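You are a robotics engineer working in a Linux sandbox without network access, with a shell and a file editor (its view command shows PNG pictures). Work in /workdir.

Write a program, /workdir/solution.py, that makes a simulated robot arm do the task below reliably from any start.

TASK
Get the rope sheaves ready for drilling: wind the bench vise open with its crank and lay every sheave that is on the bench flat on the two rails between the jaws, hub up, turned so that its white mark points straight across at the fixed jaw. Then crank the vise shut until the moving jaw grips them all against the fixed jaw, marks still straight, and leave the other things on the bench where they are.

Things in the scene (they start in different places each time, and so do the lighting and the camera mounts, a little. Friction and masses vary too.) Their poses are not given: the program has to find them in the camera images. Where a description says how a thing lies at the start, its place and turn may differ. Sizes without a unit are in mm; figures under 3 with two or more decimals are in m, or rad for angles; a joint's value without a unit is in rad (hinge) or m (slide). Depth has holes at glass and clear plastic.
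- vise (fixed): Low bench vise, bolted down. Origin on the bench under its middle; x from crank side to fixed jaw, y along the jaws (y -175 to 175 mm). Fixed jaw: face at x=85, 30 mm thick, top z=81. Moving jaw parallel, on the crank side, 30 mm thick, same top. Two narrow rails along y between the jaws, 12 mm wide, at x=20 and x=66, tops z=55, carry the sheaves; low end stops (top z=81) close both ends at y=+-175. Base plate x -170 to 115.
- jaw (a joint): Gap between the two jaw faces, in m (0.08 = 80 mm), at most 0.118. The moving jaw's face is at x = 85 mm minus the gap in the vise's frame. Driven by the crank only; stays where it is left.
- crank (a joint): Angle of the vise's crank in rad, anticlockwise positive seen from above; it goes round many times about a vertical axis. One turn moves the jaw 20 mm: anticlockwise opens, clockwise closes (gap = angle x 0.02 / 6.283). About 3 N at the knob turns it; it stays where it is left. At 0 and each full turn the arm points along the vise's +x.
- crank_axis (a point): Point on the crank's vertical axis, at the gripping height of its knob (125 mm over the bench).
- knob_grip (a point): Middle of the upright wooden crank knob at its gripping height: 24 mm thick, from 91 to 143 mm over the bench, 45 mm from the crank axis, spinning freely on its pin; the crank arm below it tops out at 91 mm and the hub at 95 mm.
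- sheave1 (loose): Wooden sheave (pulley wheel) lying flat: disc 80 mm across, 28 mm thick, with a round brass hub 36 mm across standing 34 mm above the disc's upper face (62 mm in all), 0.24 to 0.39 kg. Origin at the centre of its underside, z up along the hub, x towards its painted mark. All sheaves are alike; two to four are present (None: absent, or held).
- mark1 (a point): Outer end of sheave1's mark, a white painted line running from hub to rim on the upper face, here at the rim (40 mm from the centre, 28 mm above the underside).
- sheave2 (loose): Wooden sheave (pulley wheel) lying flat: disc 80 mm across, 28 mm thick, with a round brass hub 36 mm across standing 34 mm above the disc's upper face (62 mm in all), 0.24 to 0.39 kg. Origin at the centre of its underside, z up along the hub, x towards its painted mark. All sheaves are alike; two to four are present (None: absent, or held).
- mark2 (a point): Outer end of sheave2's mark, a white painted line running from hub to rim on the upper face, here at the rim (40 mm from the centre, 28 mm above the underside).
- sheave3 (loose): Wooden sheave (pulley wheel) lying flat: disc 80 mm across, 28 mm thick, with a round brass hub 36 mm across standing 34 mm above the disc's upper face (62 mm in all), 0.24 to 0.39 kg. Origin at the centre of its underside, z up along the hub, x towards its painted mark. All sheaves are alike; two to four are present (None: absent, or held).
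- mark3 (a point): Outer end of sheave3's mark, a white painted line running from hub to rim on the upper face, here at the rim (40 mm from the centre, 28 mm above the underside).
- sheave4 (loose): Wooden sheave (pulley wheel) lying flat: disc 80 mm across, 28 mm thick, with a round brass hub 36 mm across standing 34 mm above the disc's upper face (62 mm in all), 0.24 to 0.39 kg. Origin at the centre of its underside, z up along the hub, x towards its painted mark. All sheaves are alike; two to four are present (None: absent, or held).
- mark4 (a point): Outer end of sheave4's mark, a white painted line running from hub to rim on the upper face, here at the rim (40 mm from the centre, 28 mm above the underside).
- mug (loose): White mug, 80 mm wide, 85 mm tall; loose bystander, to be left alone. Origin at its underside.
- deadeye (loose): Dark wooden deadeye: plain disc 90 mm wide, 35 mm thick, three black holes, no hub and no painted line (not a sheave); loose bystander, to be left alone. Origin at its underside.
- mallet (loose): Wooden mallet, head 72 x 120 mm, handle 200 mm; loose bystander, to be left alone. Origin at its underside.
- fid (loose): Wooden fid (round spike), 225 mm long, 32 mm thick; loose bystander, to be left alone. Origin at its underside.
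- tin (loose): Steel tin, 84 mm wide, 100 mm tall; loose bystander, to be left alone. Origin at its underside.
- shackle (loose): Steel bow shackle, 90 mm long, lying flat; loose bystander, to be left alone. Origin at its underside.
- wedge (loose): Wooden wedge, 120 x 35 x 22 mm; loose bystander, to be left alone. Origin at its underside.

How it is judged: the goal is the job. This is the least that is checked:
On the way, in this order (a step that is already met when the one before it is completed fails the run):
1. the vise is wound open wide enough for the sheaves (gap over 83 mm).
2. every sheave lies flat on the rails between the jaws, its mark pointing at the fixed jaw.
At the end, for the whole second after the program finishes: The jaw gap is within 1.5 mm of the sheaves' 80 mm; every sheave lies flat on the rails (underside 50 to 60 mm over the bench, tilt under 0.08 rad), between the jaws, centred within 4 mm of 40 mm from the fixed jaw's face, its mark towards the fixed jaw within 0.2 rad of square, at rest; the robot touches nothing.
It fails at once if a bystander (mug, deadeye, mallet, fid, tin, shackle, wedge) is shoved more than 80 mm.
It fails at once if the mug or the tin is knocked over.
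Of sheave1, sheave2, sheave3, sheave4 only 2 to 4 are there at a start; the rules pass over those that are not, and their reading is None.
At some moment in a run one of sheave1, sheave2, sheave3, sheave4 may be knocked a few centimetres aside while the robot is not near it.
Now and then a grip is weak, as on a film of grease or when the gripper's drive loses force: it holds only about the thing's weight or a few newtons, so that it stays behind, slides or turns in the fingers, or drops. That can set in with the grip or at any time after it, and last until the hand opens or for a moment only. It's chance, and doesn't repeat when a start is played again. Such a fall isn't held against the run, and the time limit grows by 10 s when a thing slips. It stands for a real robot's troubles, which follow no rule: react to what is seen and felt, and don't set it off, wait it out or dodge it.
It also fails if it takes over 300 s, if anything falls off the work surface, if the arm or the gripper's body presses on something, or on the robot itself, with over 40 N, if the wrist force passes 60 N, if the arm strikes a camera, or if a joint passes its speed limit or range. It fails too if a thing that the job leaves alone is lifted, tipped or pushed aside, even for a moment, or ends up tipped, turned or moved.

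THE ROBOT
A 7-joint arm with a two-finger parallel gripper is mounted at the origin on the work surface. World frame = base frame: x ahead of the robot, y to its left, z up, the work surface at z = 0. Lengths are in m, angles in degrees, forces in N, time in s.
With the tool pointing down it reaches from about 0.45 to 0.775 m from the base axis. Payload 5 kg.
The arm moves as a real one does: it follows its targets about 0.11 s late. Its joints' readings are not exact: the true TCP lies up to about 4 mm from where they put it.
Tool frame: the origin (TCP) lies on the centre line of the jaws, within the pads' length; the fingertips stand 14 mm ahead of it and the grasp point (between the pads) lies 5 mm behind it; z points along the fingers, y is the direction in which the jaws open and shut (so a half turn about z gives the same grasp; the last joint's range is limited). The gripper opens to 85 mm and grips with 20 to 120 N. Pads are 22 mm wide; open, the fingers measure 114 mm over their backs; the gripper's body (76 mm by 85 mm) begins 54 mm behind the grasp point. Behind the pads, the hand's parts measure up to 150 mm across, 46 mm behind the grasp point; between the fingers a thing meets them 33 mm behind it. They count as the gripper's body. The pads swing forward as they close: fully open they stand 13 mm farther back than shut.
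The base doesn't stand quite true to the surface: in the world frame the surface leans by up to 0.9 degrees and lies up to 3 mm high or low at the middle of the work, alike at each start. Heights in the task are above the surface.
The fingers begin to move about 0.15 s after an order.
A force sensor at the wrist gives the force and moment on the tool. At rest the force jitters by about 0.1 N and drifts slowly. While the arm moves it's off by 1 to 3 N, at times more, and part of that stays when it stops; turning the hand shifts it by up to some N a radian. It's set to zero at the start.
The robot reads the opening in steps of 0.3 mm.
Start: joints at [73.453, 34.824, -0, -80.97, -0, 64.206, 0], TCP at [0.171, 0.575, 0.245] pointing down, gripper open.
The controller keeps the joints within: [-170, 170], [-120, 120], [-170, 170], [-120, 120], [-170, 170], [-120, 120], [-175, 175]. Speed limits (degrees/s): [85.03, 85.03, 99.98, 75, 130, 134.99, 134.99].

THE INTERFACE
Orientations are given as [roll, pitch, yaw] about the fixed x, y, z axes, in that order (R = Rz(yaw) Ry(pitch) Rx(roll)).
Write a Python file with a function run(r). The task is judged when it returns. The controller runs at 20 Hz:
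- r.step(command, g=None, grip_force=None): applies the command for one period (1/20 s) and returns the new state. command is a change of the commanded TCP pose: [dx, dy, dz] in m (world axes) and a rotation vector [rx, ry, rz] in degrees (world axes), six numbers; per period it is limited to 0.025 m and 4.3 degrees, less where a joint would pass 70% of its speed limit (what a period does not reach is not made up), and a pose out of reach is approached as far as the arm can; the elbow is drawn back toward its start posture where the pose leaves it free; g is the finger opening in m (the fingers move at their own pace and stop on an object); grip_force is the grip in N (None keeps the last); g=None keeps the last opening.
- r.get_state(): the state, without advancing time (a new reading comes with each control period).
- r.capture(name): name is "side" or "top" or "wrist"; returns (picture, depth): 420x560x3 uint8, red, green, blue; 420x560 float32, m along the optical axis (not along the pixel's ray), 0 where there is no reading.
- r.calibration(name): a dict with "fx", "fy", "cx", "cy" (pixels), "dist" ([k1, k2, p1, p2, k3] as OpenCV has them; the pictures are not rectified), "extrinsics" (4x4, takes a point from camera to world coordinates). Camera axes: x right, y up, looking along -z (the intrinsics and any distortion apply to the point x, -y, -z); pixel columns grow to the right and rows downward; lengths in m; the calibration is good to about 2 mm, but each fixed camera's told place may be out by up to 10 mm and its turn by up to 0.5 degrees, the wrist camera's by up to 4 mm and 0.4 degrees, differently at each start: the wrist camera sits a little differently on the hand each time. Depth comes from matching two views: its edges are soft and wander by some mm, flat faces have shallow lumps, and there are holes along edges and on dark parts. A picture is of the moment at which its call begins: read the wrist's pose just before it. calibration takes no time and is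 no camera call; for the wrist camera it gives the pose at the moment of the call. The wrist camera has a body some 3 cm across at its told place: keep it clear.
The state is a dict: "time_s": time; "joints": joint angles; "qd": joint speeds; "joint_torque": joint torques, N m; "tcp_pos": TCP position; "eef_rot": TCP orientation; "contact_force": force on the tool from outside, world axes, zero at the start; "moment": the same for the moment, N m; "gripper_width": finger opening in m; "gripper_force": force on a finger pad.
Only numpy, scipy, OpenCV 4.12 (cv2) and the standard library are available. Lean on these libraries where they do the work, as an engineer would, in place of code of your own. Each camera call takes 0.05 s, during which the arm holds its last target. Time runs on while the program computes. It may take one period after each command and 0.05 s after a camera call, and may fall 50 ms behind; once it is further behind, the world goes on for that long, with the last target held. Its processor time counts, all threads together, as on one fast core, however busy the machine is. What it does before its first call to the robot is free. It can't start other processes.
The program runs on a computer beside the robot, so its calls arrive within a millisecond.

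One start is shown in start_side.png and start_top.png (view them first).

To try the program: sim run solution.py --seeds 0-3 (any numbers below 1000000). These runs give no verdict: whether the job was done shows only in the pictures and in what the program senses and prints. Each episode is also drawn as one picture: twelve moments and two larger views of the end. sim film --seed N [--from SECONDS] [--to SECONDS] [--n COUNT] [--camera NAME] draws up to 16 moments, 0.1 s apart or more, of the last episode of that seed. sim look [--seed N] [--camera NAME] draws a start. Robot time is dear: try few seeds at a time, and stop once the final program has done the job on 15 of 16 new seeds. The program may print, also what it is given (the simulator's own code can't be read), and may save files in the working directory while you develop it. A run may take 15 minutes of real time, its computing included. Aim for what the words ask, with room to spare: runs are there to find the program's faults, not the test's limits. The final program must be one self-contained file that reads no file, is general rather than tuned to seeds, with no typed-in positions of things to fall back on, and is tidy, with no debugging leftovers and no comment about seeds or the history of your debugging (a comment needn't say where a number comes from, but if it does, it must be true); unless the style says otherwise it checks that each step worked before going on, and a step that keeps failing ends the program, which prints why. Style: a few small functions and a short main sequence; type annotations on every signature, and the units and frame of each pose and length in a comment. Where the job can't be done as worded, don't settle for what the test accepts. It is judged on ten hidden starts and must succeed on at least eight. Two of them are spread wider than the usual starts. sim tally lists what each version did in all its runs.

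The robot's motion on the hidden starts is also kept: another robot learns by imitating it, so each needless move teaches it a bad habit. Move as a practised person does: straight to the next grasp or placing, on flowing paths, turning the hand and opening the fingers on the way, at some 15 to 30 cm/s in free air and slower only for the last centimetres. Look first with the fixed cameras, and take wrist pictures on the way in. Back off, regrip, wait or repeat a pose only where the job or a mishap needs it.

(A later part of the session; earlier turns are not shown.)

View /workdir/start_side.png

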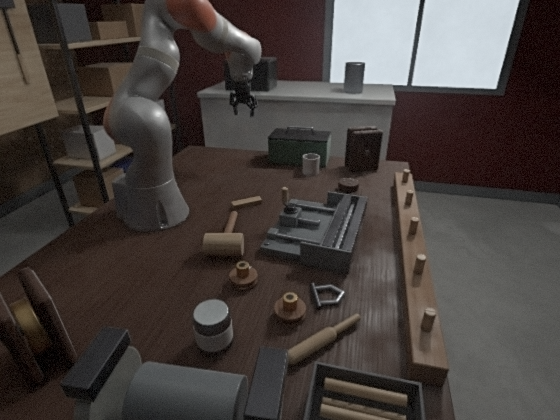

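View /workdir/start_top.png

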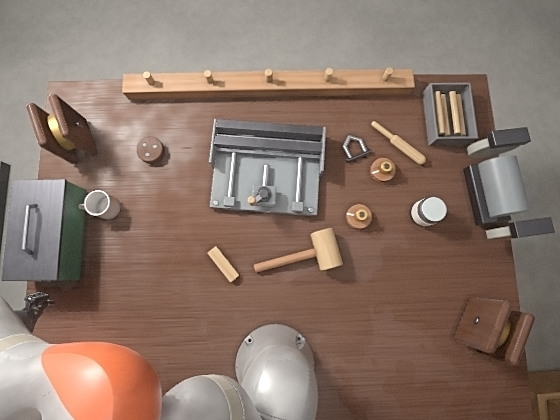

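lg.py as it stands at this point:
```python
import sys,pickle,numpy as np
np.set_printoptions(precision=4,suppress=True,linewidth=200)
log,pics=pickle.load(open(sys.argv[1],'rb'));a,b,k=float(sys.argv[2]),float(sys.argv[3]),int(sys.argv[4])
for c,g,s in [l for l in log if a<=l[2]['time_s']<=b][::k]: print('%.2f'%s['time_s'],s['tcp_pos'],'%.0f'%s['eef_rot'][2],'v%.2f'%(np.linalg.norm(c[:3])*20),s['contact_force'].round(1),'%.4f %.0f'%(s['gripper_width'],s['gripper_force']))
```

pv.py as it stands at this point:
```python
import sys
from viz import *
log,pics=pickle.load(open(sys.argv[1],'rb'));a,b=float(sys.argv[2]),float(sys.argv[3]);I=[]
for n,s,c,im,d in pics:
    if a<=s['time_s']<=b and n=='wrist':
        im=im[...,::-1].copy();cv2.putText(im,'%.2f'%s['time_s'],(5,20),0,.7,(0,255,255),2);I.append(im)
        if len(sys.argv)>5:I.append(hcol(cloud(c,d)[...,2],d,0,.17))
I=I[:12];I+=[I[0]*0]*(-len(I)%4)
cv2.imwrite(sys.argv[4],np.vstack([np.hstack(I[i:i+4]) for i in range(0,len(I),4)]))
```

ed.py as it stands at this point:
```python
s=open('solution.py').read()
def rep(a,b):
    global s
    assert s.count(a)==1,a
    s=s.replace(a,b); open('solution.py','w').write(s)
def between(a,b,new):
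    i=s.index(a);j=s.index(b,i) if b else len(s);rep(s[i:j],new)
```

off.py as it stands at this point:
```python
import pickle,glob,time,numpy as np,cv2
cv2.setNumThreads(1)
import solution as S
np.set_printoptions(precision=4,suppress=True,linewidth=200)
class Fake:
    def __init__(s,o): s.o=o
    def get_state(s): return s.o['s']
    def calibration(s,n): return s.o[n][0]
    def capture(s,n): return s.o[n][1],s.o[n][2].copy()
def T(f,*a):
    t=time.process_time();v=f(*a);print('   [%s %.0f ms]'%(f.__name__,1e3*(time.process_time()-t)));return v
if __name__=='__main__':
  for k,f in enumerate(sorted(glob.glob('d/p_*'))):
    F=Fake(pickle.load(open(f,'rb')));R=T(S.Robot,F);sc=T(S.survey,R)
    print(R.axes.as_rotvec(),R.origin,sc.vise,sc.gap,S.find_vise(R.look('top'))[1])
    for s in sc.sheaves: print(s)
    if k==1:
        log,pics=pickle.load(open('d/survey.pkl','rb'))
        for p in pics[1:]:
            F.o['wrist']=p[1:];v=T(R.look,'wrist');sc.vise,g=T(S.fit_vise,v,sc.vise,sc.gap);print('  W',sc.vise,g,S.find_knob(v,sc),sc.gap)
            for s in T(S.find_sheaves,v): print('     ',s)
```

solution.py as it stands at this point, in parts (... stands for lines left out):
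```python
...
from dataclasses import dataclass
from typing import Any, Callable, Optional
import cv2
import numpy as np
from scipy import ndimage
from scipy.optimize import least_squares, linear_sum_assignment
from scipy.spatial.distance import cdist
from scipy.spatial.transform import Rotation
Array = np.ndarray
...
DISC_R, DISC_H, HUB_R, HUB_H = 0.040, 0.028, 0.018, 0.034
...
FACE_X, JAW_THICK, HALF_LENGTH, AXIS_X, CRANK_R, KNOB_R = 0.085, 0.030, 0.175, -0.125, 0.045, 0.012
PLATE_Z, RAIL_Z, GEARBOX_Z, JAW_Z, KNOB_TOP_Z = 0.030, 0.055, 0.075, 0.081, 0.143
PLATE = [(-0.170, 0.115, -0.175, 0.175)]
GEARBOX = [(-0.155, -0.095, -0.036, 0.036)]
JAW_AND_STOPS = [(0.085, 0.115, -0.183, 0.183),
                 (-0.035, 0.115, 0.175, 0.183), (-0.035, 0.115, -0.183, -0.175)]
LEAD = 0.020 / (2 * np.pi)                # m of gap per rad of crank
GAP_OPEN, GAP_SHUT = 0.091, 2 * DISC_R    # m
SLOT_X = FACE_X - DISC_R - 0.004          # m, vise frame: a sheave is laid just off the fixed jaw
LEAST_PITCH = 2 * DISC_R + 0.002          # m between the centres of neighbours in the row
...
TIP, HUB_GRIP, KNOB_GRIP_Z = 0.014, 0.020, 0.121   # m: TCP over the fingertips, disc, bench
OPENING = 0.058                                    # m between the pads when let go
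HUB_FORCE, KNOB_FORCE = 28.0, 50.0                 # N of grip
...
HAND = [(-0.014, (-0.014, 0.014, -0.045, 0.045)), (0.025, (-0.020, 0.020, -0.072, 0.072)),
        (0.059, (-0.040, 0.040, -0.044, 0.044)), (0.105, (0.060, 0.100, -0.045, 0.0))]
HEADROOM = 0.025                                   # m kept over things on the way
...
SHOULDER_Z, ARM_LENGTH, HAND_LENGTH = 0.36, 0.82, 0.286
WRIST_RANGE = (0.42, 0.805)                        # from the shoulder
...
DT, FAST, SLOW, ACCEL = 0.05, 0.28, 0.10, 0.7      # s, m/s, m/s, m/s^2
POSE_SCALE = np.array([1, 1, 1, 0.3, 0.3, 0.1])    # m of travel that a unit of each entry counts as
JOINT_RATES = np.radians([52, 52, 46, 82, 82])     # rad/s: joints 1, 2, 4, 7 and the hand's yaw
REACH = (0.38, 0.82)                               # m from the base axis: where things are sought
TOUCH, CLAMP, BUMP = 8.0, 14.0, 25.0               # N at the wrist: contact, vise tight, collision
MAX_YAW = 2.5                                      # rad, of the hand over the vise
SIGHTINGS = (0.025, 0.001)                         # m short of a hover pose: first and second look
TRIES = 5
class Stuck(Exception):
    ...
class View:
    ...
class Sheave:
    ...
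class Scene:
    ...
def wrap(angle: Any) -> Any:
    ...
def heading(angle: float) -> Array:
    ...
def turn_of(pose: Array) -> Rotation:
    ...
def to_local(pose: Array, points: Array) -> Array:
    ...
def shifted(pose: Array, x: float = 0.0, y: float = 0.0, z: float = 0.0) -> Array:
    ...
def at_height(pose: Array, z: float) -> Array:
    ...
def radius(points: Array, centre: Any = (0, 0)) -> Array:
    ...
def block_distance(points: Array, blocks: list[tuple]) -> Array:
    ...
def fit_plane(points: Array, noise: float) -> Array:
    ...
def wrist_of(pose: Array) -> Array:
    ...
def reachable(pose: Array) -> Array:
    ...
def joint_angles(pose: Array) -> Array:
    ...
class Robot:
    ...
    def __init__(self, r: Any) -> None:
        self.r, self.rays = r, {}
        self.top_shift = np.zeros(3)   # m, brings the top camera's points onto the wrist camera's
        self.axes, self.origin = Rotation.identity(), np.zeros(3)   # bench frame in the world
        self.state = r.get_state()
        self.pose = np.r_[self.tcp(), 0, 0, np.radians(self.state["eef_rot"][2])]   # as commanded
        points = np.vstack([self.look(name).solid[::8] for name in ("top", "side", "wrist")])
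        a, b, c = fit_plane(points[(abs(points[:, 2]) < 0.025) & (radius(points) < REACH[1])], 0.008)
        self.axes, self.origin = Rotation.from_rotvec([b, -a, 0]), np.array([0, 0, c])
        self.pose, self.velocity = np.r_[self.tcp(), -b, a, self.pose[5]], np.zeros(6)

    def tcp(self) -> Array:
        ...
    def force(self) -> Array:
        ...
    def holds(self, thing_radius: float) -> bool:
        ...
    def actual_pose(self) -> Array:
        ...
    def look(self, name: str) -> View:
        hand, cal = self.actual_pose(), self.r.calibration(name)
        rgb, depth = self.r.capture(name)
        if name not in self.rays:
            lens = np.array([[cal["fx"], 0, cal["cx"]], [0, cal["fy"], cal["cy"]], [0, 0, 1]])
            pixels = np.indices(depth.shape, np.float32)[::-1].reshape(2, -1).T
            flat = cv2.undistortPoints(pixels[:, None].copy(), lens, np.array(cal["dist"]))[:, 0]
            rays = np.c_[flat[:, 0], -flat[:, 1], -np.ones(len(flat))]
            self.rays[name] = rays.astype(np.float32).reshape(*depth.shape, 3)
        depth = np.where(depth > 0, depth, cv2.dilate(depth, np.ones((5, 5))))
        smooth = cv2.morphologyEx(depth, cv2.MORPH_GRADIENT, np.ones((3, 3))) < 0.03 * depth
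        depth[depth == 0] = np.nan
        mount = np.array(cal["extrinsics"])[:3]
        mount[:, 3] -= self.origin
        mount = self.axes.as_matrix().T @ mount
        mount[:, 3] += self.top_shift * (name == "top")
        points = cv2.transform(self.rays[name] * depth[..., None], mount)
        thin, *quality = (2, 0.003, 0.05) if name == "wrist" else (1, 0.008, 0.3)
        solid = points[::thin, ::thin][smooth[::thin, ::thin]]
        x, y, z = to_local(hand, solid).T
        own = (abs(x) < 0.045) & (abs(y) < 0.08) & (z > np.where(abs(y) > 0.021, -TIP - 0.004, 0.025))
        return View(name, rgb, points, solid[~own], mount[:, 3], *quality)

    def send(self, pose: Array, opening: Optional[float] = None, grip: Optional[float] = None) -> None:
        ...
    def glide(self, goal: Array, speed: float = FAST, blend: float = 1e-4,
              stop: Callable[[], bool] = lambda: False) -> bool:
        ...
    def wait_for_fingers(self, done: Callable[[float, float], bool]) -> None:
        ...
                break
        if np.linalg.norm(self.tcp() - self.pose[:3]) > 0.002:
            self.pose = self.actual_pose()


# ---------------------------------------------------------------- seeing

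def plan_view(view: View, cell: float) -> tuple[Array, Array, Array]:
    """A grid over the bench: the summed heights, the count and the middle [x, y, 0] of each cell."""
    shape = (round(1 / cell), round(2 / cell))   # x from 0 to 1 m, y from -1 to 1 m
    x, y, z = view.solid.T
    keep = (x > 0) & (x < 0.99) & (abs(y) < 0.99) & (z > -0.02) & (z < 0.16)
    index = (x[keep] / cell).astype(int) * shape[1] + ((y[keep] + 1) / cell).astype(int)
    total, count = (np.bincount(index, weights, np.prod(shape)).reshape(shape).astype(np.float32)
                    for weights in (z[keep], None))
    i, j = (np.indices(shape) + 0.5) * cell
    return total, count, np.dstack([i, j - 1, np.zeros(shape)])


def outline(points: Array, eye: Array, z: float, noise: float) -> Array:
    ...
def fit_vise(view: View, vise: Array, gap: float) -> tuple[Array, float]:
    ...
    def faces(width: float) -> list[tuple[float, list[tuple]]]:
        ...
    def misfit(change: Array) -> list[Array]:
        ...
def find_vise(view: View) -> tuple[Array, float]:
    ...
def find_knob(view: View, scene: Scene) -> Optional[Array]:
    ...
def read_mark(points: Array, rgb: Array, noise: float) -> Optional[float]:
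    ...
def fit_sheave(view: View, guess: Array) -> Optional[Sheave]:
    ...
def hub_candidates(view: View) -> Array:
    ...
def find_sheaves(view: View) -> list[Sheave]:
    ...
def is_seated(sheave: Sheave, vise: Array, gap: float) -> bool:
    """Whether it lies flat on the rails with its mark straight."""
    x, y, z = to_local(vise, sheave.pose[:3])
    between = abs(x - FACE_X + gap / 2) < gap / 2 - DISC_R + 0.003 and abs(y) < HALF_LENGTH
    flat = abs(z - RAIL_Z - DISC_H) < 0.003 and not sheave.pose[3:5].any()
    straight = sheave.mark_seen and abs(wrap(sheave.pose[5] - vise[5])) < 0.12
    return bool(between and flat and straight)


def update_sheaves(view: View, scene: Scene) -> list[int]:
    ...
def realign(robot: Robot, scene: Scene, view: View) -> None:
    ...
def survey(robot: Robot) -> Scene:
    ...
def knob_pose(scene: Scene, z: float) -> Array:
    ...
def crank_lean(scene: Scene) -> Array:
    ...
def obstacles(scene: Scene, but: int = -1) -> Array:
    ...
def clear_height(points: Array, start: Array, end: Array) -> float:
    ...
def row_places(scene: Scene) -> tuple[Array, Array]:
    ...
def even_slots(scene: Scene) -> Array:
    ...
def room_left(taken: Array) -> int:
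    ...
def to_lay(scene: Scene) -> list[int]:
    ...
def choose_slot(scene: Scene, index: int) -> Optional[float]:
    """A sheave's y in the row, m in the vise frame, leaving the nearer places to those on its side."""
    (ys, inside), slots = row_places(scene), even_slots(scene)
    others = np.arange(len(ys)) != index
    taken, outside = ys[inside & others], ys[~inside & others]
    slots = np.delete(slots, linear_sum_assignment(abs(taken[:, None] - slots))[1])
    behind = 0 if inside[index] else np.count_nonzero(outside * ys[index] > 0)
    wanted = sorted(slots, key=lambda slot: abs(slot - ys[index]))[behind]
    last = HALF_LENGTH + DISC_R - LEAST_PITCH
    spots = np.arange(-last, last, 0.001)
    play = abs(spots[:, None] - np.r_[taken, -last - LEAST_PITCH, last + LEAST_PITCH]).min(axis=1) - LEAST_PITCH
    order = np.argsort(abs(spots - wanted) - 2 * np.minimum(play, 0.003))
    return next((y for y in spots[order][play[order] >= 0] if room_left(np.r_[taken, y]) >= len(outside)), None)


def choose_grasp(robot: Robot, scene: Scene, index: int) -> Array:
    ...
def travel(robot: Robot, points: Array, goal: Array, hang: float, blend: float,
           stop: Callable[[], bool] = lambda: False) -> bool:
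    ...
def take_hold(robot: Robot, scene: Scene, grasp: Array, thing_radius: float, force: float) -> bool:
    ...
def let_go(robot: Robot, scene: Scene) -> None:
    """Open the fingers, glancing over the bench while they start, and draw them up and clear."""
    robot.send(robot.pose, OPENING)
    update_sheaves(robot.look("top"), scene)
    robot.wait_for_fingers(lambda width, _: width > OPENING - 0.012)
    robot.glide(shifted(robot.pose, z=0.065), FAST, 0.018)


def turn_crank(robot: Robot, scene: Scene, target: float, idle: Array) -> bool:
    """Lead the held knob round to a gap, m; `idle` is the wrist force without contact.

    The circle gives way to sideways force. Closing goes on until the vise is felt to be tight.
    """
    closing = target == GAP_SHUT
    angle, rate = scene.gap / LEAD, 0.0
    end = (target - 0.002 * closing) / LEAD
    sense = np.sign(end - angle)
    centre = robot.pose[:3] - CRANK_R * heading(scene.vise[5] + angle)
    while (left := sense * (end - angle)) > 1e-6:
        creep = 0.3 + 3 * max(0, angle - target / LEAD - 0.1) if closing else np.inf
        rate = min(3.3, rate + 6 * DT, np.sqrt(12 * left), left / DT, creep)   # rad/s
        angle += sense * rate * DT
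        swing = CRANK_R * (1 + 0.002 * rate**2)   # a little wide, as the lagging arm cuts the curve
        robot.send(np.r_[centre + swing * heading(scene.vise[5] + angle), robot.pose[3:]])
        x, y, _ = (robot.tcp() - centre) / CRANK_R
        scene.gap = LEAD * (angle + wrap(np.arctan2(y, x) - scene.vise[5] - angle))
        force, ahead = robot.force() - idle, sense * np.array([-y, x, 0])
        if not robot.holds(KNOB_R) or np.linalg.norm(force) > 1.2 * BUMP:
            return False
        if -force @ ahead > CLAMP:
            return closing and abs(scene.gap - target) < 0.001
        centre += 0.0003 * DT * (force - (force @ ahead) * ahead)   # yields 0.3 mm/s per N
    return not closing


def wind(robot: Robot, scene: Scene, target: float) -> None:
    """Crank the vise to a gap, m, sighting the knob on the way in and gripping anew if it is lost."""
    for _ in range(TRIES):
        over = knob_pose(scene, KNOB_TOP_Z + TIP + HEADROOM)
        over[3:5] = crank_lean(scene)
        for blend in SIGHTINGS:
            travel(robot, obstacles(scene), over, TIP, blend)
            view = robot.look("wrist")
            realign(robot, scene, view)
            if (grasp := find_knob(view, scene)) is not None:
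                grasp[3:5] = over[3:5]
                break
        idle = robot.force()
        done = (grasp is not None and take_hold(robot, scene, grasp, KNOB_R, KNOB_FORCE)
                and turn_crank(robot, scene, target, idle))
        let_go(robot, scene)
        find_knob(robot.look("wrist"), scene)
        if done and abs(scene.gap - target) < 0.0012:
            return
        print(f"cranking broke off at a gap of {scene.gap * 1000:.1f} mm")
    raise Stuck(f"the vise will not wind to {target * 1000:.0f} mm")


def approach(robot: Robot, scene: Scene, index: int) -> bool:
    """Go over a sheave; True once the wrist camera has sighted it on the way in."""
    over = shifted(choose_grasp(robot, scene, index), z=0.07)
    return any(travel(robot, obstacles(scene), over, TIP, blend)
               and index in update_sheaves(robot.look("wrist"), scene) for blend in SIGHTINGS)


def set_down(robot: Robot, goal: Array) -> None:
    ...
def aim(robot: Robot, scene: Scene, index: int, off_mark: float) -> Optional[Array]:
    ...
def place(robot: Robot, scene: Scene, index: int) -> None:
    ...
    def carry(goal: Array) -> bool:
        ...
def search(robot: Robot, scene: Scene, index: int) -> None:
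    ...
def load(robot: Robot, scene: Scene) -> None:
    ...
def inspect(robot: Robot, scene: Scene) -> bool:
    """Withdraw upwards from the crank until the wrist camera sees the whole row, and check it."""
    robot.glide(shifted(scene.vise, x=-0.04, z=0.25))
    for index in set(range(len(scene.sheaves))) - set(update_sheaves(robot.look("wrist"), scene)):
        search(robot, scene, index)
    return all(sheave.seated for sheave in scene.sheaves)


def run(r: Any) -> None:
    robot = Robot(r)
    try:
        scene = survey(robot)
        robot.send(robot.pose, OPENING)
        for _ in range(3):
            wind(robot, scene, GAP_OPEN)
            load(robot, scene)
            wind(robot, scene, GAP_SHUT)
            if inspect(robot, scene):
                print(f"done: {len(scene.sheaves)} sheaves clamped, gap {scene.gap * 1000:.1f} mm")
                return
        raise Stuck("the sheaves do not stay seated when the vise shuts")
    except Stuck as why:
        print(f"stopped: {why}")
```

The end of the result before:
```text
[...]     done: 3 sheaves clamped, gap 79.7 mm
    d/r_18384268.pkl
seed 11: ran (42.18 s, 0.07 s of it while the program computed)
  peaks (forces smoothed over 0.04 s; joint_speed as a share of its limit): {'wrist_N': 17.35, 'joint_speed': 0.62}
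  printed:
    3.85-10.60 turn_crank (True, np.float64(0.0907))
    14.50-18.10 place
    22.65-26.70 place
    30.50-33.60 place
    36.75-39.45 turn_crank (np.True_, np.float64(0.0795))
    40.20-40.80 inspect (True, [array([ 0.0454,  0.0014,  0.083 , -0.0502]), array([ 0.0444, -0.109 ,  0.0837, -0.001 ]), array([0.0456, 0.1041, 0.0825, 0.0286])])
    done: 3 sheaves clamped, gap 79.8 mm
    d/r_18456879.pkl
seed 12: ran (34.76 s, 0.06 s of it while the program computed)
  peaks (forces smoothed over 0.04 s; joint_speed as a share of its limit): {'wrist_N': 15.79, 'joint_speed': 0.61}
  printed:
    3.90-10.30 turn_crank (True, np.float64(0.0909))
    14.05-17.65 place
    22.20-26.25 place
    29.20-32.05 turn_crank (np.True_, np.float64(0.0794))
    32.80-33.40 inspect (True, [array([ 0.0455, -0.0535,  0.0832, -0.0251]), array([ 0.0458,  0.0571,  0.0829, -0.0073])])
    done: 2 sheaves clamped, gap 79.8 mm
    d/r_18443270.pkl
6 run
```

```bash
cd /workdir; sed -n '/^seed 7: /,/inspect/p' out.txt | cut -c1-330; sed -n '/^seed 8: /,/28.68-/p' out.txt| cut -c1-330; sed -n '/^seed 10: /,/12.32/p' out.txt| cut -c1-330; python3 lg.py d/r_18384268.pkl 3.7 4.7 1; python3 lg.py d/r_18384268.pkl 6.4 8 3;python3 lg.py d/r_18384268.pkl 35.9 37 1; python3 pv.py d/r_18384268.pkl 1 5.3 m.png d
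```

View /workdir/m.png

```text
seed 7: ran (54.97 s, 0.22 s of it while the program computed)
  peaks (forces smoothed over 0.04 s; joint_speed as a share of its limit): {'wrist_N': 17.11, 'joint_speed': 0.62}
  printed:
    0.15-0.31 survey (array([ 0.6191, -0.0001, -0.0035,  0.    ,  0.    , -0.0632]), np.float64(0.0283), ['[ 0.3606 -0.4592  0.0248  0.     -0.      0.7071]M-', '[ 0.3825  0.2861  0.0229 -0.     -0.     -0.6167]M-', '[ 0.5271 -0.2432  0.0253  0.     -0.     -2.0212]M-'])
    3.56-3.56 update_sheaves [0, 1, 2]
    2.76-3.91 take_hold (True, array([ 0.4654,  0.0384,  0.1219,  0.    ,  0.    , -0.0608]))
    3.91-10.41 turn_crank (True, np.float64(0.0909))
    10.51-10.51 update_sheaves [0, 1, 2]
    12.31-12.31 update_sheaves [(2, '[ 0.5266 -0.2462  0.0298 -0.      0.     -2.1013]M-')]
    13.46-13.46 update_sheaves [0, 1]
    12.31-13.76 take_hold (True, array([ 0.5266, -0.2462,  0.0498, -0.    ,  0.    , -1.4846]))
    13.76-16.86 place (None, array([ 0.6205, -0.0003,  0.0005,  0.    ,  0.    , -0.0623]))
    16.96-16.96 update_sheaves [0, 1]
    17.51-17.51 update_sheaves [(2, '[ 0.6618 -0.003   0.084  -0.      0.     -0.0626]MS')]
    19.11-19.11 update_sheaves [(1, '[ 0.3871  0.2853  0.0286 -0.     -0.     -0.6378]M-')]
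    20.21-20.21 update_sheaves [0, 2]
    19.11-20.51 take_hold (True, array([ 0.3871,  0.2853,  0.0486, -0.    , -0.    ,  0.0242]))
    20.51-23.41 place (None, array([ 0.6216, -0.0007,  0.0012,  0.    ,  0.    , -0.0602]))
    23.51-23.51 update_sheaves [0, 2]
    24.06-24.06 update_sheaves [(1, '[ 0.6691  0.1034  0.084  -0.      0.     -0.0608]MS')]
    26.51-26.51 update_sheaves [(0, '[ 0.3604 -0.4512  0.0309 -0.      0.      0.6078]M-')]
    27.56-27.56 update_sheaves [1, 2]
    26.51-27.86 take_hold (True, array([ 0.3604, -0.4512,  0.0509, -0.    ,  0.    ,  0.4994]))
    27.86-31.21 place (None, array([ 0.62  ,  0.0002,  0.001 ,  0.    ,  0.    , -0.0617]))
    31.31-31.31 update_sheaves [1, 2]
    31.86-31.86 update_sheaves [(0, '[ 0.6544 -0.1104  0.0846 -0.      0.     -0.0556]MS'), (2, '[ 0.6613 -0.0036  0.0838 -0.      0.     -0.0621]MS')]
    33.76-33.76 update_sheaves [0, 1, 2]
    32.96-34.11 take_hold (True, array([ 0.457 , -0.0042,  0.1215,  0.    ,  0.    , -0.0592]))
    34.11-36.91 turn_crank (np.True_, np.float64(0.0795))
    37.01-37.01 update_sheaves []
    38.26-38.26 update_sheaves [(0, '[ 0.6581 -0.1207  0.0844 -0.      0.     -0.1909]M-'), (1, '[ 0.6721  0.1029  0.0831 -0.      0.     -0.0598]MS'), (2, '[ 0.6657 -0.004   0.0837 -0.      0.     -0.0379]MS')]
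    37.66-38.26 inspect (False, [array([ 0.045 , -0.1195,  0.0839, -0.1317]), array([ 0.0458,  0.1045,  0.0826, -0.0006]), array([ 0.0456, -0.0026,  0.0832,  0.0212])])
seed 8: ran (54.48 s, 0.23 s of it while the program computed)
  peaks (forces smoothed over 0.04 s; joint_speed as a share of its limit): {'wrist_N': 17.05, 'joint_speed': 0.62}
  printed:
    0.20-0.38 survey (array([ 0.6404, -0.0274, -0.0022,  0.    ,  0.    ,  0.0583]), np.float64(0.0392), ['[ 0.3816  0.2837  0.0267 -0.      0.      0.3378]M-', '[ 0.4337 -0.2933  0.0279  0.     -0.      2.7327]M-', '[ 0.4408 -0.4421  0.0262  0.     -0.     -2.0063]M-', '[ 0.5543  0.2164  0.0275 -0.     -0.     -1.2706]M-'])
    4.03-4.03 update_sheaves [0, 1, 2, 3]
    3.17-4.38 take_hold (True, array([ 0.5624, -0.0352,  0.1184, -0.    ,  0.    ,  0.0636]))
    4.38-9.72 turn_crank (True, np.float64(0.0908))
    9.82-9.82 update_sheaves [0, 1, 2, 3]
    12.28-12.28 update_sheaves [(1, '[ 0.4321 -0.2848  0.0248 -0.     -0.      2.9062]M-'), (2, '[ 0.4458 -0.4379  0.0253 -0.     -0.     -2.0063]M-')]
    13.47-13.47 update_sheaves [0, 3]
    12.28-13.78 take_hold (True, array([ 0.4321, -0.2848,  0.0448, -0.    , -0.    ,  2.2098]))
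    13.78-17.73 place (None, array([ 0.6403, -0.022 , -0.0023,  0.    ,  0.    ,  0.0632]))
    17.82-17.82 update_sheaves [0, 2, 3]
    18.38-18.38 update_sheaves [(1, '[ 0.6837 -0.0627  0.0807 -0.      0.      0.0851]MS')]
    19.62-19.62 update_sheaves [(3, '[ 0.5551  0.2191  0.0259 -0.      0.     -1.2778]M-')]
    20.68-20.68 update_sheaves [1, 2]
    19.62-20.98 take_hold (True, array([ 0.5551,  0.2191,  0.0459, -0.    ,  0.    , -0.584 ]))
    20.98-20.98 place (None, array([ 0.6403, -0.022 , -0.0023,  0.    ,  0.    ,  0.0632]))
    21.07-21.07 update_sheaves [1, 2]
    21.62-21.62 update_sheaves [(3, '[ 0.5561  0.2199  0.026  -0.      0.     -1.2843]M-')]
    22.93-22.93 update_sheaves [(1, '[ 0.6832  0.0057  0.0807 -0.     -0.     -0.0121]MS')]
    23.82-23.82 update_sheaves [0, 2, 3]
    22.93-24.12 take_hold (True, array([ 0.6832,  0.0057,  0.1007, -0.    , -0.    , -0.6899]))
    24.12-25.68 place (None, array([ 0.64  , -0.0226, -0.0023,  0.    ,  0.    ,  0.0694]))
    25.77-25.77 update_sheaves [0, 2, 3]
    26.32-26.32 update_sheaves [(1, '[ 0.6777  0.0229  0.0806 -0.      0.      0.087 ]MS')]
    27.32-27.32 update_sheaves [(3, '[ 0.5558  0.2195  0.026  -0.      0.     -1.2902]M-')]
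    28.38-28.38 update_sheaves [1, 2]
    27.32-28.68 take_hold (True, array([ 0.5558,  0.2195,  0.046 , -0.    ,  0.    , -0.671 ]))
    28.68-31.93 place (None, array([ 0.6389, -0.0227, -0.0028,  0.    ,  0.    ,  0.0672]))
seed 10: ran (43.94 s, 0.24 s of it while the program computed)
  peaks (forces smoothed over 0.04 s; joint_speed as a share of its limit): {'wrist_N': 37.34, 'joint_speed': 0.61}
  printed:
    0.21-0.37 survey (array([ 0.5948,  0.0435, -0.0043,  0.    ,  0.    , -0.1018]), np.float64(0.0323), ['[ 0.415   0.3642  0.0265 -0.      0.      2.6568]M-', '[ 0.4196 -0.2387  0.0229 -0.     -0.     -1.3219]M-', '[ 0.5295 -0.4101  0.0235 -0.      0.     -0.0238]M-'])
    3.57-3.57 update_sheaves [0, 1, 2]
    2.77-3.92 take_hold (True, array([ 0.4374,  0.032 ,  0.1189,  0.0004,  0.004 , -0.0808]))
    3.92-4.42 turn_crank (False, np.float64(0.034))
    4.52-4.52 update_sheaves [0, 1, 2]
    cranking broke off at a gap of 34.8 mm
    6.17-6.17 update_sheaves [0, 1, 2]
    5.22-6.52 take_hold (True, array([ 0.4647,  0.0123,  0.1193,  0.0003,  0.0039, -0.0817]))
    6.52-12.32 turn_crank (True, np.float64(0.0908))
3.72 [0.4372 0.0334 0.1174] -5 v0.00 [ 0.8  0.5 -0.2] 0.0448 0
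3.77 [0.4372 0.0334 0.1174] -5 v0.00 [0.8 0.5 0.1] 0.0373 0
3.82 [0.4372 0.0334 0.1174] -5 v0.00 [-0.6 -5.5  4.8] 0.0298 3
3.87 [0.4372 0.0332 0.1175] -5 v0.00 [-3.1 -4.1 11.6] 0.0230 52
3.92 [0.4372 0.0333 0.1175] -5 v0.00 [-1.6 -4.   9.9] 0.0230 51
3.97 [0.4372 0.0332 0.1175] -5 v0.01 [-1.8 -3.5  9.6] 0.0230 51
4.02 [0.4373 0.0331 0.1175] -5 v0.03 [-4.   0.6 10.2] 0.0230 51
4.07 [0.4376 0.0326 0.1175] -5 v0.04 [-5.   1.7  9.4] 0.0230 51
4.12 [0.4384 0.0316 0.1177] -5 v0.05 [-5.6  0.9  7.1] 0.0230 50
4.17 [0.4395 0.0299 0.1177] -5 v0.07 [-7.6 -0.2  6.1] 0.0230 50
4.22 [0.4412 0.0279 0.1178] -5 v0.08 [-9.9 -2.   4.7] 0.0230 50
4.27 [0.4435 0.0255 0.1179] -5 v0.09 [-12.6  -5.1   4.8] 0.0230 50
4.32 [0.4464 0.0228 0.118 ] -5 v0.11 [-16.2 -10.1   5.3] 0.0230 50
4.37 [0.4502 0.02   0.118 ] -5 v0.12 [-18.1 -17.    5.7] 0.0230 50
4.42 [0.4549 0.0172 0.118 ] -5 v0.14 [-18.6 -24.4   6.2] 0.0230 51
4.47 [0.4605 0.0147 0.1182] -5 v0.00 [-14.3 -32.    3.7] 0.0230 51
4.57 [0.4664 0.0128 0.1184] -5 v0.00 [ -8.2 -28.4  -0.9] 0.0230 50
4.62 [0.4673 0.0135 0.1185] -5 v0.00 [2.  0.7 0.2] 0.0287 0
4.67 [0.4679 0.0142 0.1186] -5 v0.00 [ 0.7  0.7 -0.1] 0.0362 0
6.42 [0.4646 0.0137 0.118 ] -5 v0.00 [ 0.6  0.6 -0.1] 0.0298 0
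6.57 [0.4645 0.0126 0.1182] -5 v0.01 [ -4.7 -17.5  16.3] 0.0230 49
6.72 [0.4667 0.0121 0.1184] -5 v0.05 [ -6.1 -15.8  11.4] 0.0230 49
6.87 [0.4748 0.0115 0.1187] -5 v0.09 [ -3.9 -18.    2.6] 0.0230 49
7.02 [0.4891 0.0141 0.1187] -5 v0.14 [  3.7 -23.   -2.1] 0.0230 49
7.17 [0.5064 0.0251 0.1187] -5 v0.15 [ 15.7 -21.3  -4.4] 0.0230 49
7.32 [0.5176 0.0448 0.1185] -5 v0.15 [ 24.  -10.4  -0.5] 0.0227 49
7.47 [0.5177 0.0675 0.118 ] -5 v0.15 [22.5  2.8  1.1] 0.0227 49
7.62 [0.5066 0.0873 0.1175] -5 v0.15 [14.   7.4  5.3] 0.0227 50
7.77 [0.4874 0.0989 0.1172] -5 v0.15 [6.5 5.  7. ] 0.0227 50
7.92 [0.4651 0.0997 0.1172] -5 v0.15 [ 4.9 -0.3  5.1] 0.0227 50
35.92 [0.4308 0.0461 0.1169] -5 v0.00 [ 0.7  0.4 -0. ] 0.0373 0
35.97 [0.4308 0.0461 0.1169] -5 v0.00 [0.7 0.5 0.1] 0.0298 0
36.02 [0.4307 0.046  0.1169] -5 v0.00 [-3.3 -1.9  9.2] 0.0230 51
36.07 [0.4307 0.046  0.117 ] -5 v0.00 [-1.5 -0.6  7.1] 0.0230 50
36.12 [0.4307 0.046  0.117 ] -5 v0.01 [-1.3 -1.1  6.7] 0.0230 50
36.17 [0.4307 0.0462 0.117 ] -5 v0.03 [-0.5 -3.2  6.5] 0.0230 50
36.22 [0.4305 0.047  0.117 ] -5 v0.04 [ 0.8 -2.9  4.4] 0.0230 50
36.27 [0.4302 0.0482 0.1171] -5 v0.05 [ 2.1 -2.8  0.9] 0.0230 50
36.32 [0.4298 0.0503 0.1171] -5 v0.07 [ 5.1 -2.9 -2. ] 0.0230 49
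36.37 [0.4295 0.053  0.1171] -5 v0.08 [ 7.7 -2.7 -5.5] 0.0227 49
36.42 [0.4293 0.0564 0.1171] -5 v0.10 [10.4 -4.  -7.7] 0.0227 49
36.47 [0.4294 0.0605 0.117 ] -5 v0.11 [12.  -5.2 -8.8] 0.0227 49
36.52 [0.4301 0.0652 0.1169] -5 v0.12 [13.7 -6.4 -8.2] 0.0227 49
36.57 [0.4314 0.0705 0.1169] -5 v0.14 [16.  -9.  -7.8] 0.0227 49
36.62 [0.4337 0.0761 0.1167] -5 v0.15 [ 18.3 -13.2  -6.9] 0.0227 50
36.67 [0.437  0.082  0.1165] -5 v0.15 [ 19.4 -17.7  -5.5] 0.0227 50
36.72 [0.4415 0.0876 0.1164] -5 v0.15 [ 18.1 -22.3  -4.2] 0.0227 50
36.77 [0.4468 0.0924 0.1163] -5 v0.15 [ 16.3 -26.8  -0.6] 0.0227 51
36.82 [0.4527 0.0963 0.1162] -5 v0.00 [ 15.4 -28.8   2.8] 0.0227 51
36.92 [0.4581 0.099  0.116 ] -5 v0.00 [ 12.  -35.4   8.2] 0.0227 52
36.97 [0.4582 0.1003 0.1159] -5 v0.00 [0.6 1.2 0.1] 0.0287 0
```

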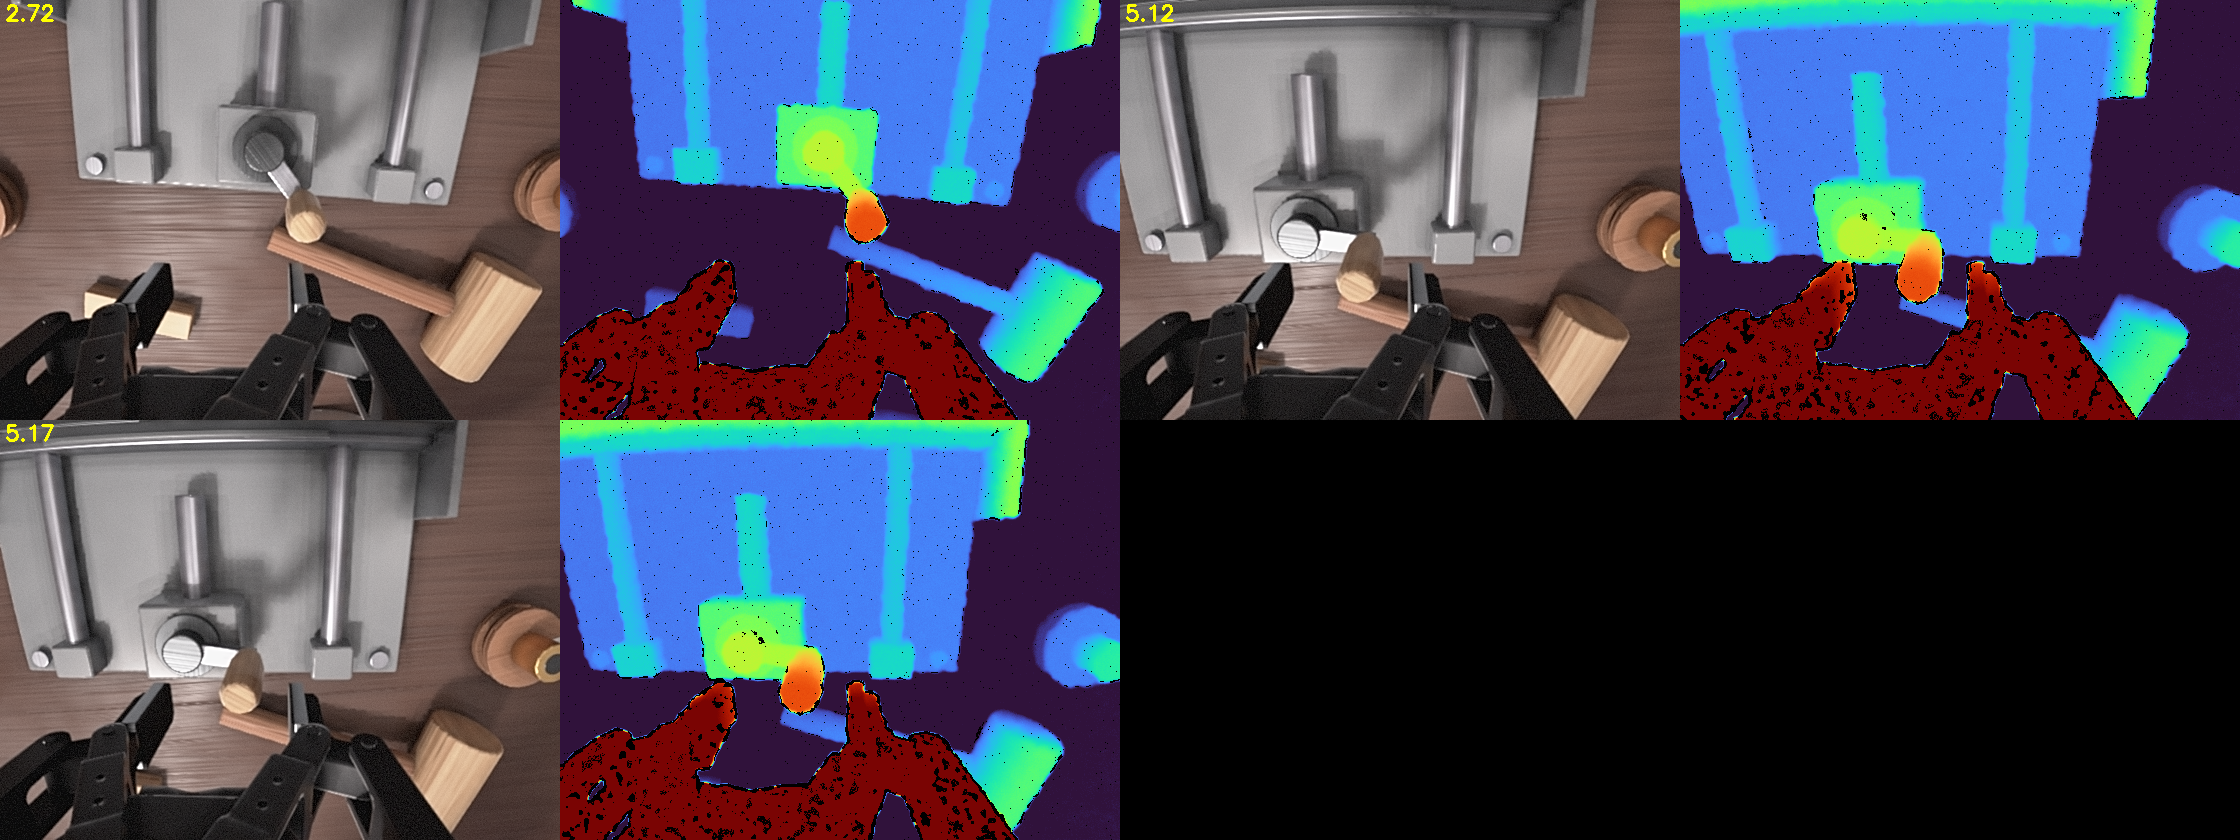

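```bash
cd /workdir; python3 - <<'E'
from ed import rep,between
rep("""        self.top_shift = np.zeros(3)   # m, brings the top camera's points onto the wrist camera's
""","""        self.top_shift = np.zeros(3)   # m, brings the top camera's points onto the wrist camera's
        self.wrist_shift = 0.0         # m along the hand's y, centres the fingers in the wrist view
""")
rep("""        points = np.vstack([self.look(name).solid[::8] for name in ("top", "side", "wrist")])
""","""        views = [self.look(name) for name in ("top", "side", "wrist")]
        self.wrist_shift = pad_offset(views[-1], self.pose, self.state["gripper_width"])
        points = np.vstack([view.solid[::8] for view in views])
""")
rep("""        mount[:, 3] += self.top_shift * (name == "top")
""","""        mount[:, 3] += turn_of(hand).apply([0, self.wrist_shift, 0]) if name == "wrist" else self.top_shift
""")
rep("def plan_view",'''def pad_offset(view: View, hand: Array, width: float) -> float:
    """How far, m along the hand's y, the pad facing the wrist camera is from where it appears."""
    x, y, z = to_local(hand, view.points[view.points[..., 2] > hand[2]]).T
    pad = (abs(x) < 0.006) & (abs(y - width / 2) < 0.008) & (z > 0.008) & (z < 0.030)
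    return float(width / 2 - np.median(y[pad])) if pad.sum() > 50 else 0.0


def plan_view''')
rep("""    return next((y for y in spots[order][play[order] >= 0] if room_left(np.r_[taken, y]) >= len(outside)), None)
""","""    for y in spots[order][play[order] >= 0]:
        if room_left(np.r_[taken, y]) >= len(outside):
            return y
    return next((y for y in slots if all(abs(taken - y) > LEAST_PITCH)), None)
""")
rep("""    wanted = sorted(slots, key=lambda slot: abs(slot - ys[index]))[behind]
""","""    slots = sorted(slots, key=lambda slot: abs(slot - ys[index]))
""")
rep("abs(spots - wanted)","abs(spots - slots[behind])")
rep("vise[5])) < 0.12","vise[5])) < (0.15 if clamped else 0.11)")
rep("    straight = sheave","    clamped = gap < GAP_SHUT + GAP_PLAY\n    straight = sheave")
rep("SLOT_X = ","GAP_PLAY = 0.001                          # m, a gap this near its target has been reached\nSLOT_X = ")
between("def turn_crank","def approach",'''def turn_crank(robot: Robot, scene: Scene, target: float, idle: Array) -> bool:
    """Lead the held knob round to a gap, m; `idle` is the wrist force without contact, N.

    The circle gives way to sideways force. Closing goes on until the vise is felt to be tight.
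    """
    closing = target == GAP_SHUT
    angle, end = scene.gap / LEAD, (target - 2 * GAP_PLAY * closing) / LEAD
    sense, rate, sideways = np.sign(end - angle), 0.0, np.zeros(3)
    centre = robot.pose[:3] - CRANK_R * heading(scene.vise[5] + angle)
    while (left := sense * (end - angle)) > 1e-6:
        creep = 0.4 + 3 * max(0, angle - target / LEAD) if closing else np.inf
        easy = np.interp(radius(sideways), (10, 20), (3.5, 0.7))
        rate = min(easy, creep, rate + 6 * DT, np.sqrt(12 * left), left / DT)   # rad/s
        angle += sense * rate * DT
        swing = CRANK_R * (1 + 0.002 * rate**2)   # a little wide, as the lagging arm cuts the curve
        robot.send(np.r_[centre + swing * heading(scene.vise[5] + angle), robot.pose[3:]])
        x, y, _ = (robot.tcp() - centre) / CRANK_R
        scene.gap = LEAD * (angle + wrap(np.arctan2(y, x) - scene.vise[5] - angle))
        force, ahead = robot.force() - idle, sense * np.array([-y, x, 0])
        if not robot.holds(KNOB_R) or np.linalg.norm(force) > 1.2 * BUMP:
            return False
        if -force @ ahead > CLAMP:
            return closing
        sideways = force - (force @ ahead) * ahead
        centre += 0.0004 * DT * sideways   # yields 0.4 mm/s per N
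    return not closing


def wind(robot: Robot, scene: Scene, target: float) -> bool:
    """Sight the knob on the way in, crank to a gap (m), and see on leaving whether it got there."""
    over = knob_pose(scene, KNOB_TOP_Z + TIP + HEADROOM)
    over[3:5] = crank_lean(scene)
    for blend in SIGHTINGS:
        travel(robot, obstacles(scene), over, TIP, blend)
        view = robot.look("wrist")
        realign(robot, scene, view)
        if (grasp := find_knob(view, scene)) is not None:
            break
    else:
        find_knob(robot.look("side"), scene)
        return False
    grasp[3:5], idle = over[3:5], robot.force()
    turned = take_hold(robot, scene, grasp, KNOB_R, KNOB_FORCE) and turn_crank(robot, scene, target, idle)
    let_go(robot, scene)
    find_knob(robot.look("wrist"), scene)
    done = turned and abs(scene.gap - target) < GAP_PLAY
    if not done:
        print(f"cranking broke off at a gap of {scene.gap * 1000:.1f} mm")
    return done


''')
between("def run(",None,'''def run(r: Any) -> None:
    robot = Robot(r)
    try:
        scene = survey(robot)
        robot.send(robot.pose, OPENING)
        for _ in range(TRIES):
            if to_lay(scene):
                if not any(wind(robot, scene, GAP_OPEN) for _ in range(TRIES)):
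                    raise Stuck("the vise will not wind open")
                load(robot, scene)
            shut = wind(robot, scene, GAP_SHUT)
            if inspect(robot, scene) and shut:
                print(f"done: {len(scene.sheaves)} sheaves clamped, gap {scene.gap * 1000:.1f} mm")
                return
        raise Stuck("the vise will not shut on a straight row of sheaves")
    except Stuck as why:
        print(f"stopped: {why}")
''')
rep("""        mount[:, 3] += turn_of(hand).apply([0, self.wrist_shift, 0]) if name == "wrist" else self.top_shift
""","""        mount[:, 3] += {"top": self.top_shift, "wrist": turn_of(hand).apply([0, self.wrist_shift, 0])}.get(name, 0)
""")
E
python3 - <<'E'
from off import *
for f in sorted(glob.glob('d/r*')):
    log,pics=pickle.load(open(f,'rb'))
    F=Fake({'s':pics[0][1],**{p[0]:p[2:] for p in pics[:3]}});R=S.Robot(F);H=[]
    for p in pics[3:]:
        if p[0]=='wrist' and .03<p[1]['gripper_width']<.04:
            F.o['wrist']=p[2:];F.o['s']=p[1];R.pose[3:5]=0;v=R.look('wrist');h=R.actual_pose();s=S.fit_sheave(v,S.shifted(h,z=-.02));H.append(s and str((S.to_local(h,s.pose[:3])*1000).round(1))+'M'*int(s.mark_seen))
    w=np.array([l[2]['gripper_width'] for l in log]);g=np.array([l[2]['gripper_force'] for l in log]);t=np.array([l[2]['time_s'] for l in log])
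    weak=(w[2:]<.04)&(w[2:]>.015)&(abs(w[2:]-w[:-2])<.002)&(g[2:]<20)
    print(f,'%.1f'%(R.wrist_shift*1e3),*H[:5],'weak',t[2:][weak])
E
sim tally
```

```text
d/r1.pkl -2.4 [ -1.    0.2 -20.1]M [  0.3   0.1 -20.1]M [  0.9   0.4 -19.8]M [  0.1   0.5 -20.6]M [ -1.7   0.7 -19.9]M weak []
d/r_17990727.pkl 0.3 weak []
d/r_18013886.pkl 0.7 [ -0.9  -0.  -19.9]M [ -0.7   0.  -19.6]M weak []
d/r_18019500.pkl 0.9 [-10.1   0.6 -21. ]M [ -8.    0.8 -18.2]M [  3.1   0.9 -21.4]M [ -9.1   1.5 -18.1]M weak []
d/r_18103128.pkl 1.6 [  0.3   0.4 -19.7]M [  0.5   0.6 -19.7]M weak []
d/r_18106953.pkl 0.9 [ -0.6   0.6 -20.3]M [  0.7   0.8 -19.9]M weak []
d/r_18110414.pkl 1.6 [  0.1   0.5 -20.4]M [ -0.4   0.6 -20.4] [ -0.4   0.4 -20.4]M weak []
d/r_18131411.pkl 0.3 [  0.3   0.4 -19.9]M [  0.3   0.4 -20.1]M [  0.7   0.7 -20. ]M [ -0.1   0.5 -20. ]M weak []
d/r_18384268.pkl -2.0 [ -0.3   0.4 -19.6]M [ -0.2   0.3 -20. ]M [ -0.4   0.3 -19.8]M weak []
d/r_18393578.pkl 2.0 [ -1.2   0.3 -20. ]M [ -0.5   0.4 -20. ]M [ -0.8   0.5 -19.9]M [ -1.    0.4 -20. ] weak []
d/r_18399288.pkl -0.5 [ -0.5   1.  -20.4]M [  0.5   0.7 -20.1]M [ -0.1   0.6 -20.5]M [  0.4   0.7 -20.1]M weak []
d/r_18413731.pkl -1.0 [ -0.9   0.6 -20.3]M [ -0.2   0.5 -20.3]M [ -0.    0.4 -20.2]M [  0.4   0.5 -20.6]M [ -0.4   0.4 -20.1]M weak []
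d/r_18443270.pkl 0.2 [ -0.1   0.4 -20.1]M [ -0.3   0.3 -20.2]M weak []
d/r_18456879.pkl 1.4 [ -0.4   0.5 -20.3]M [ -1.3   0.3 -20.6]M [  0.2   0.3 -20.2]M weak []
version 1, probe.py: 6 runs, on seeds 0-2,4,7-8; peak wrist force 0 N, highest fall 0 mm
version 2, probe2.py: 1 runs, on seeds 1; peak wrist force 4 N, highest fall 0 mm
version 3, dev.py: 1 runs, on seeds 1; peak wrist force 48 N, highest fall 0 mm
version 4, dev.py: 3 runs, on seeds 2-4; peak wrist force 60 N, highest fall 4 mm
version 5, dev.py: 4 runs, on seeds 3-6; peak wrist force 26 N, highest fall 0 mm
version 6, dev.py: 6 runs, on seeds 7-12; peak wrist force 37 N, highest fall 0 mm
The program as it stands hasn't run.
```

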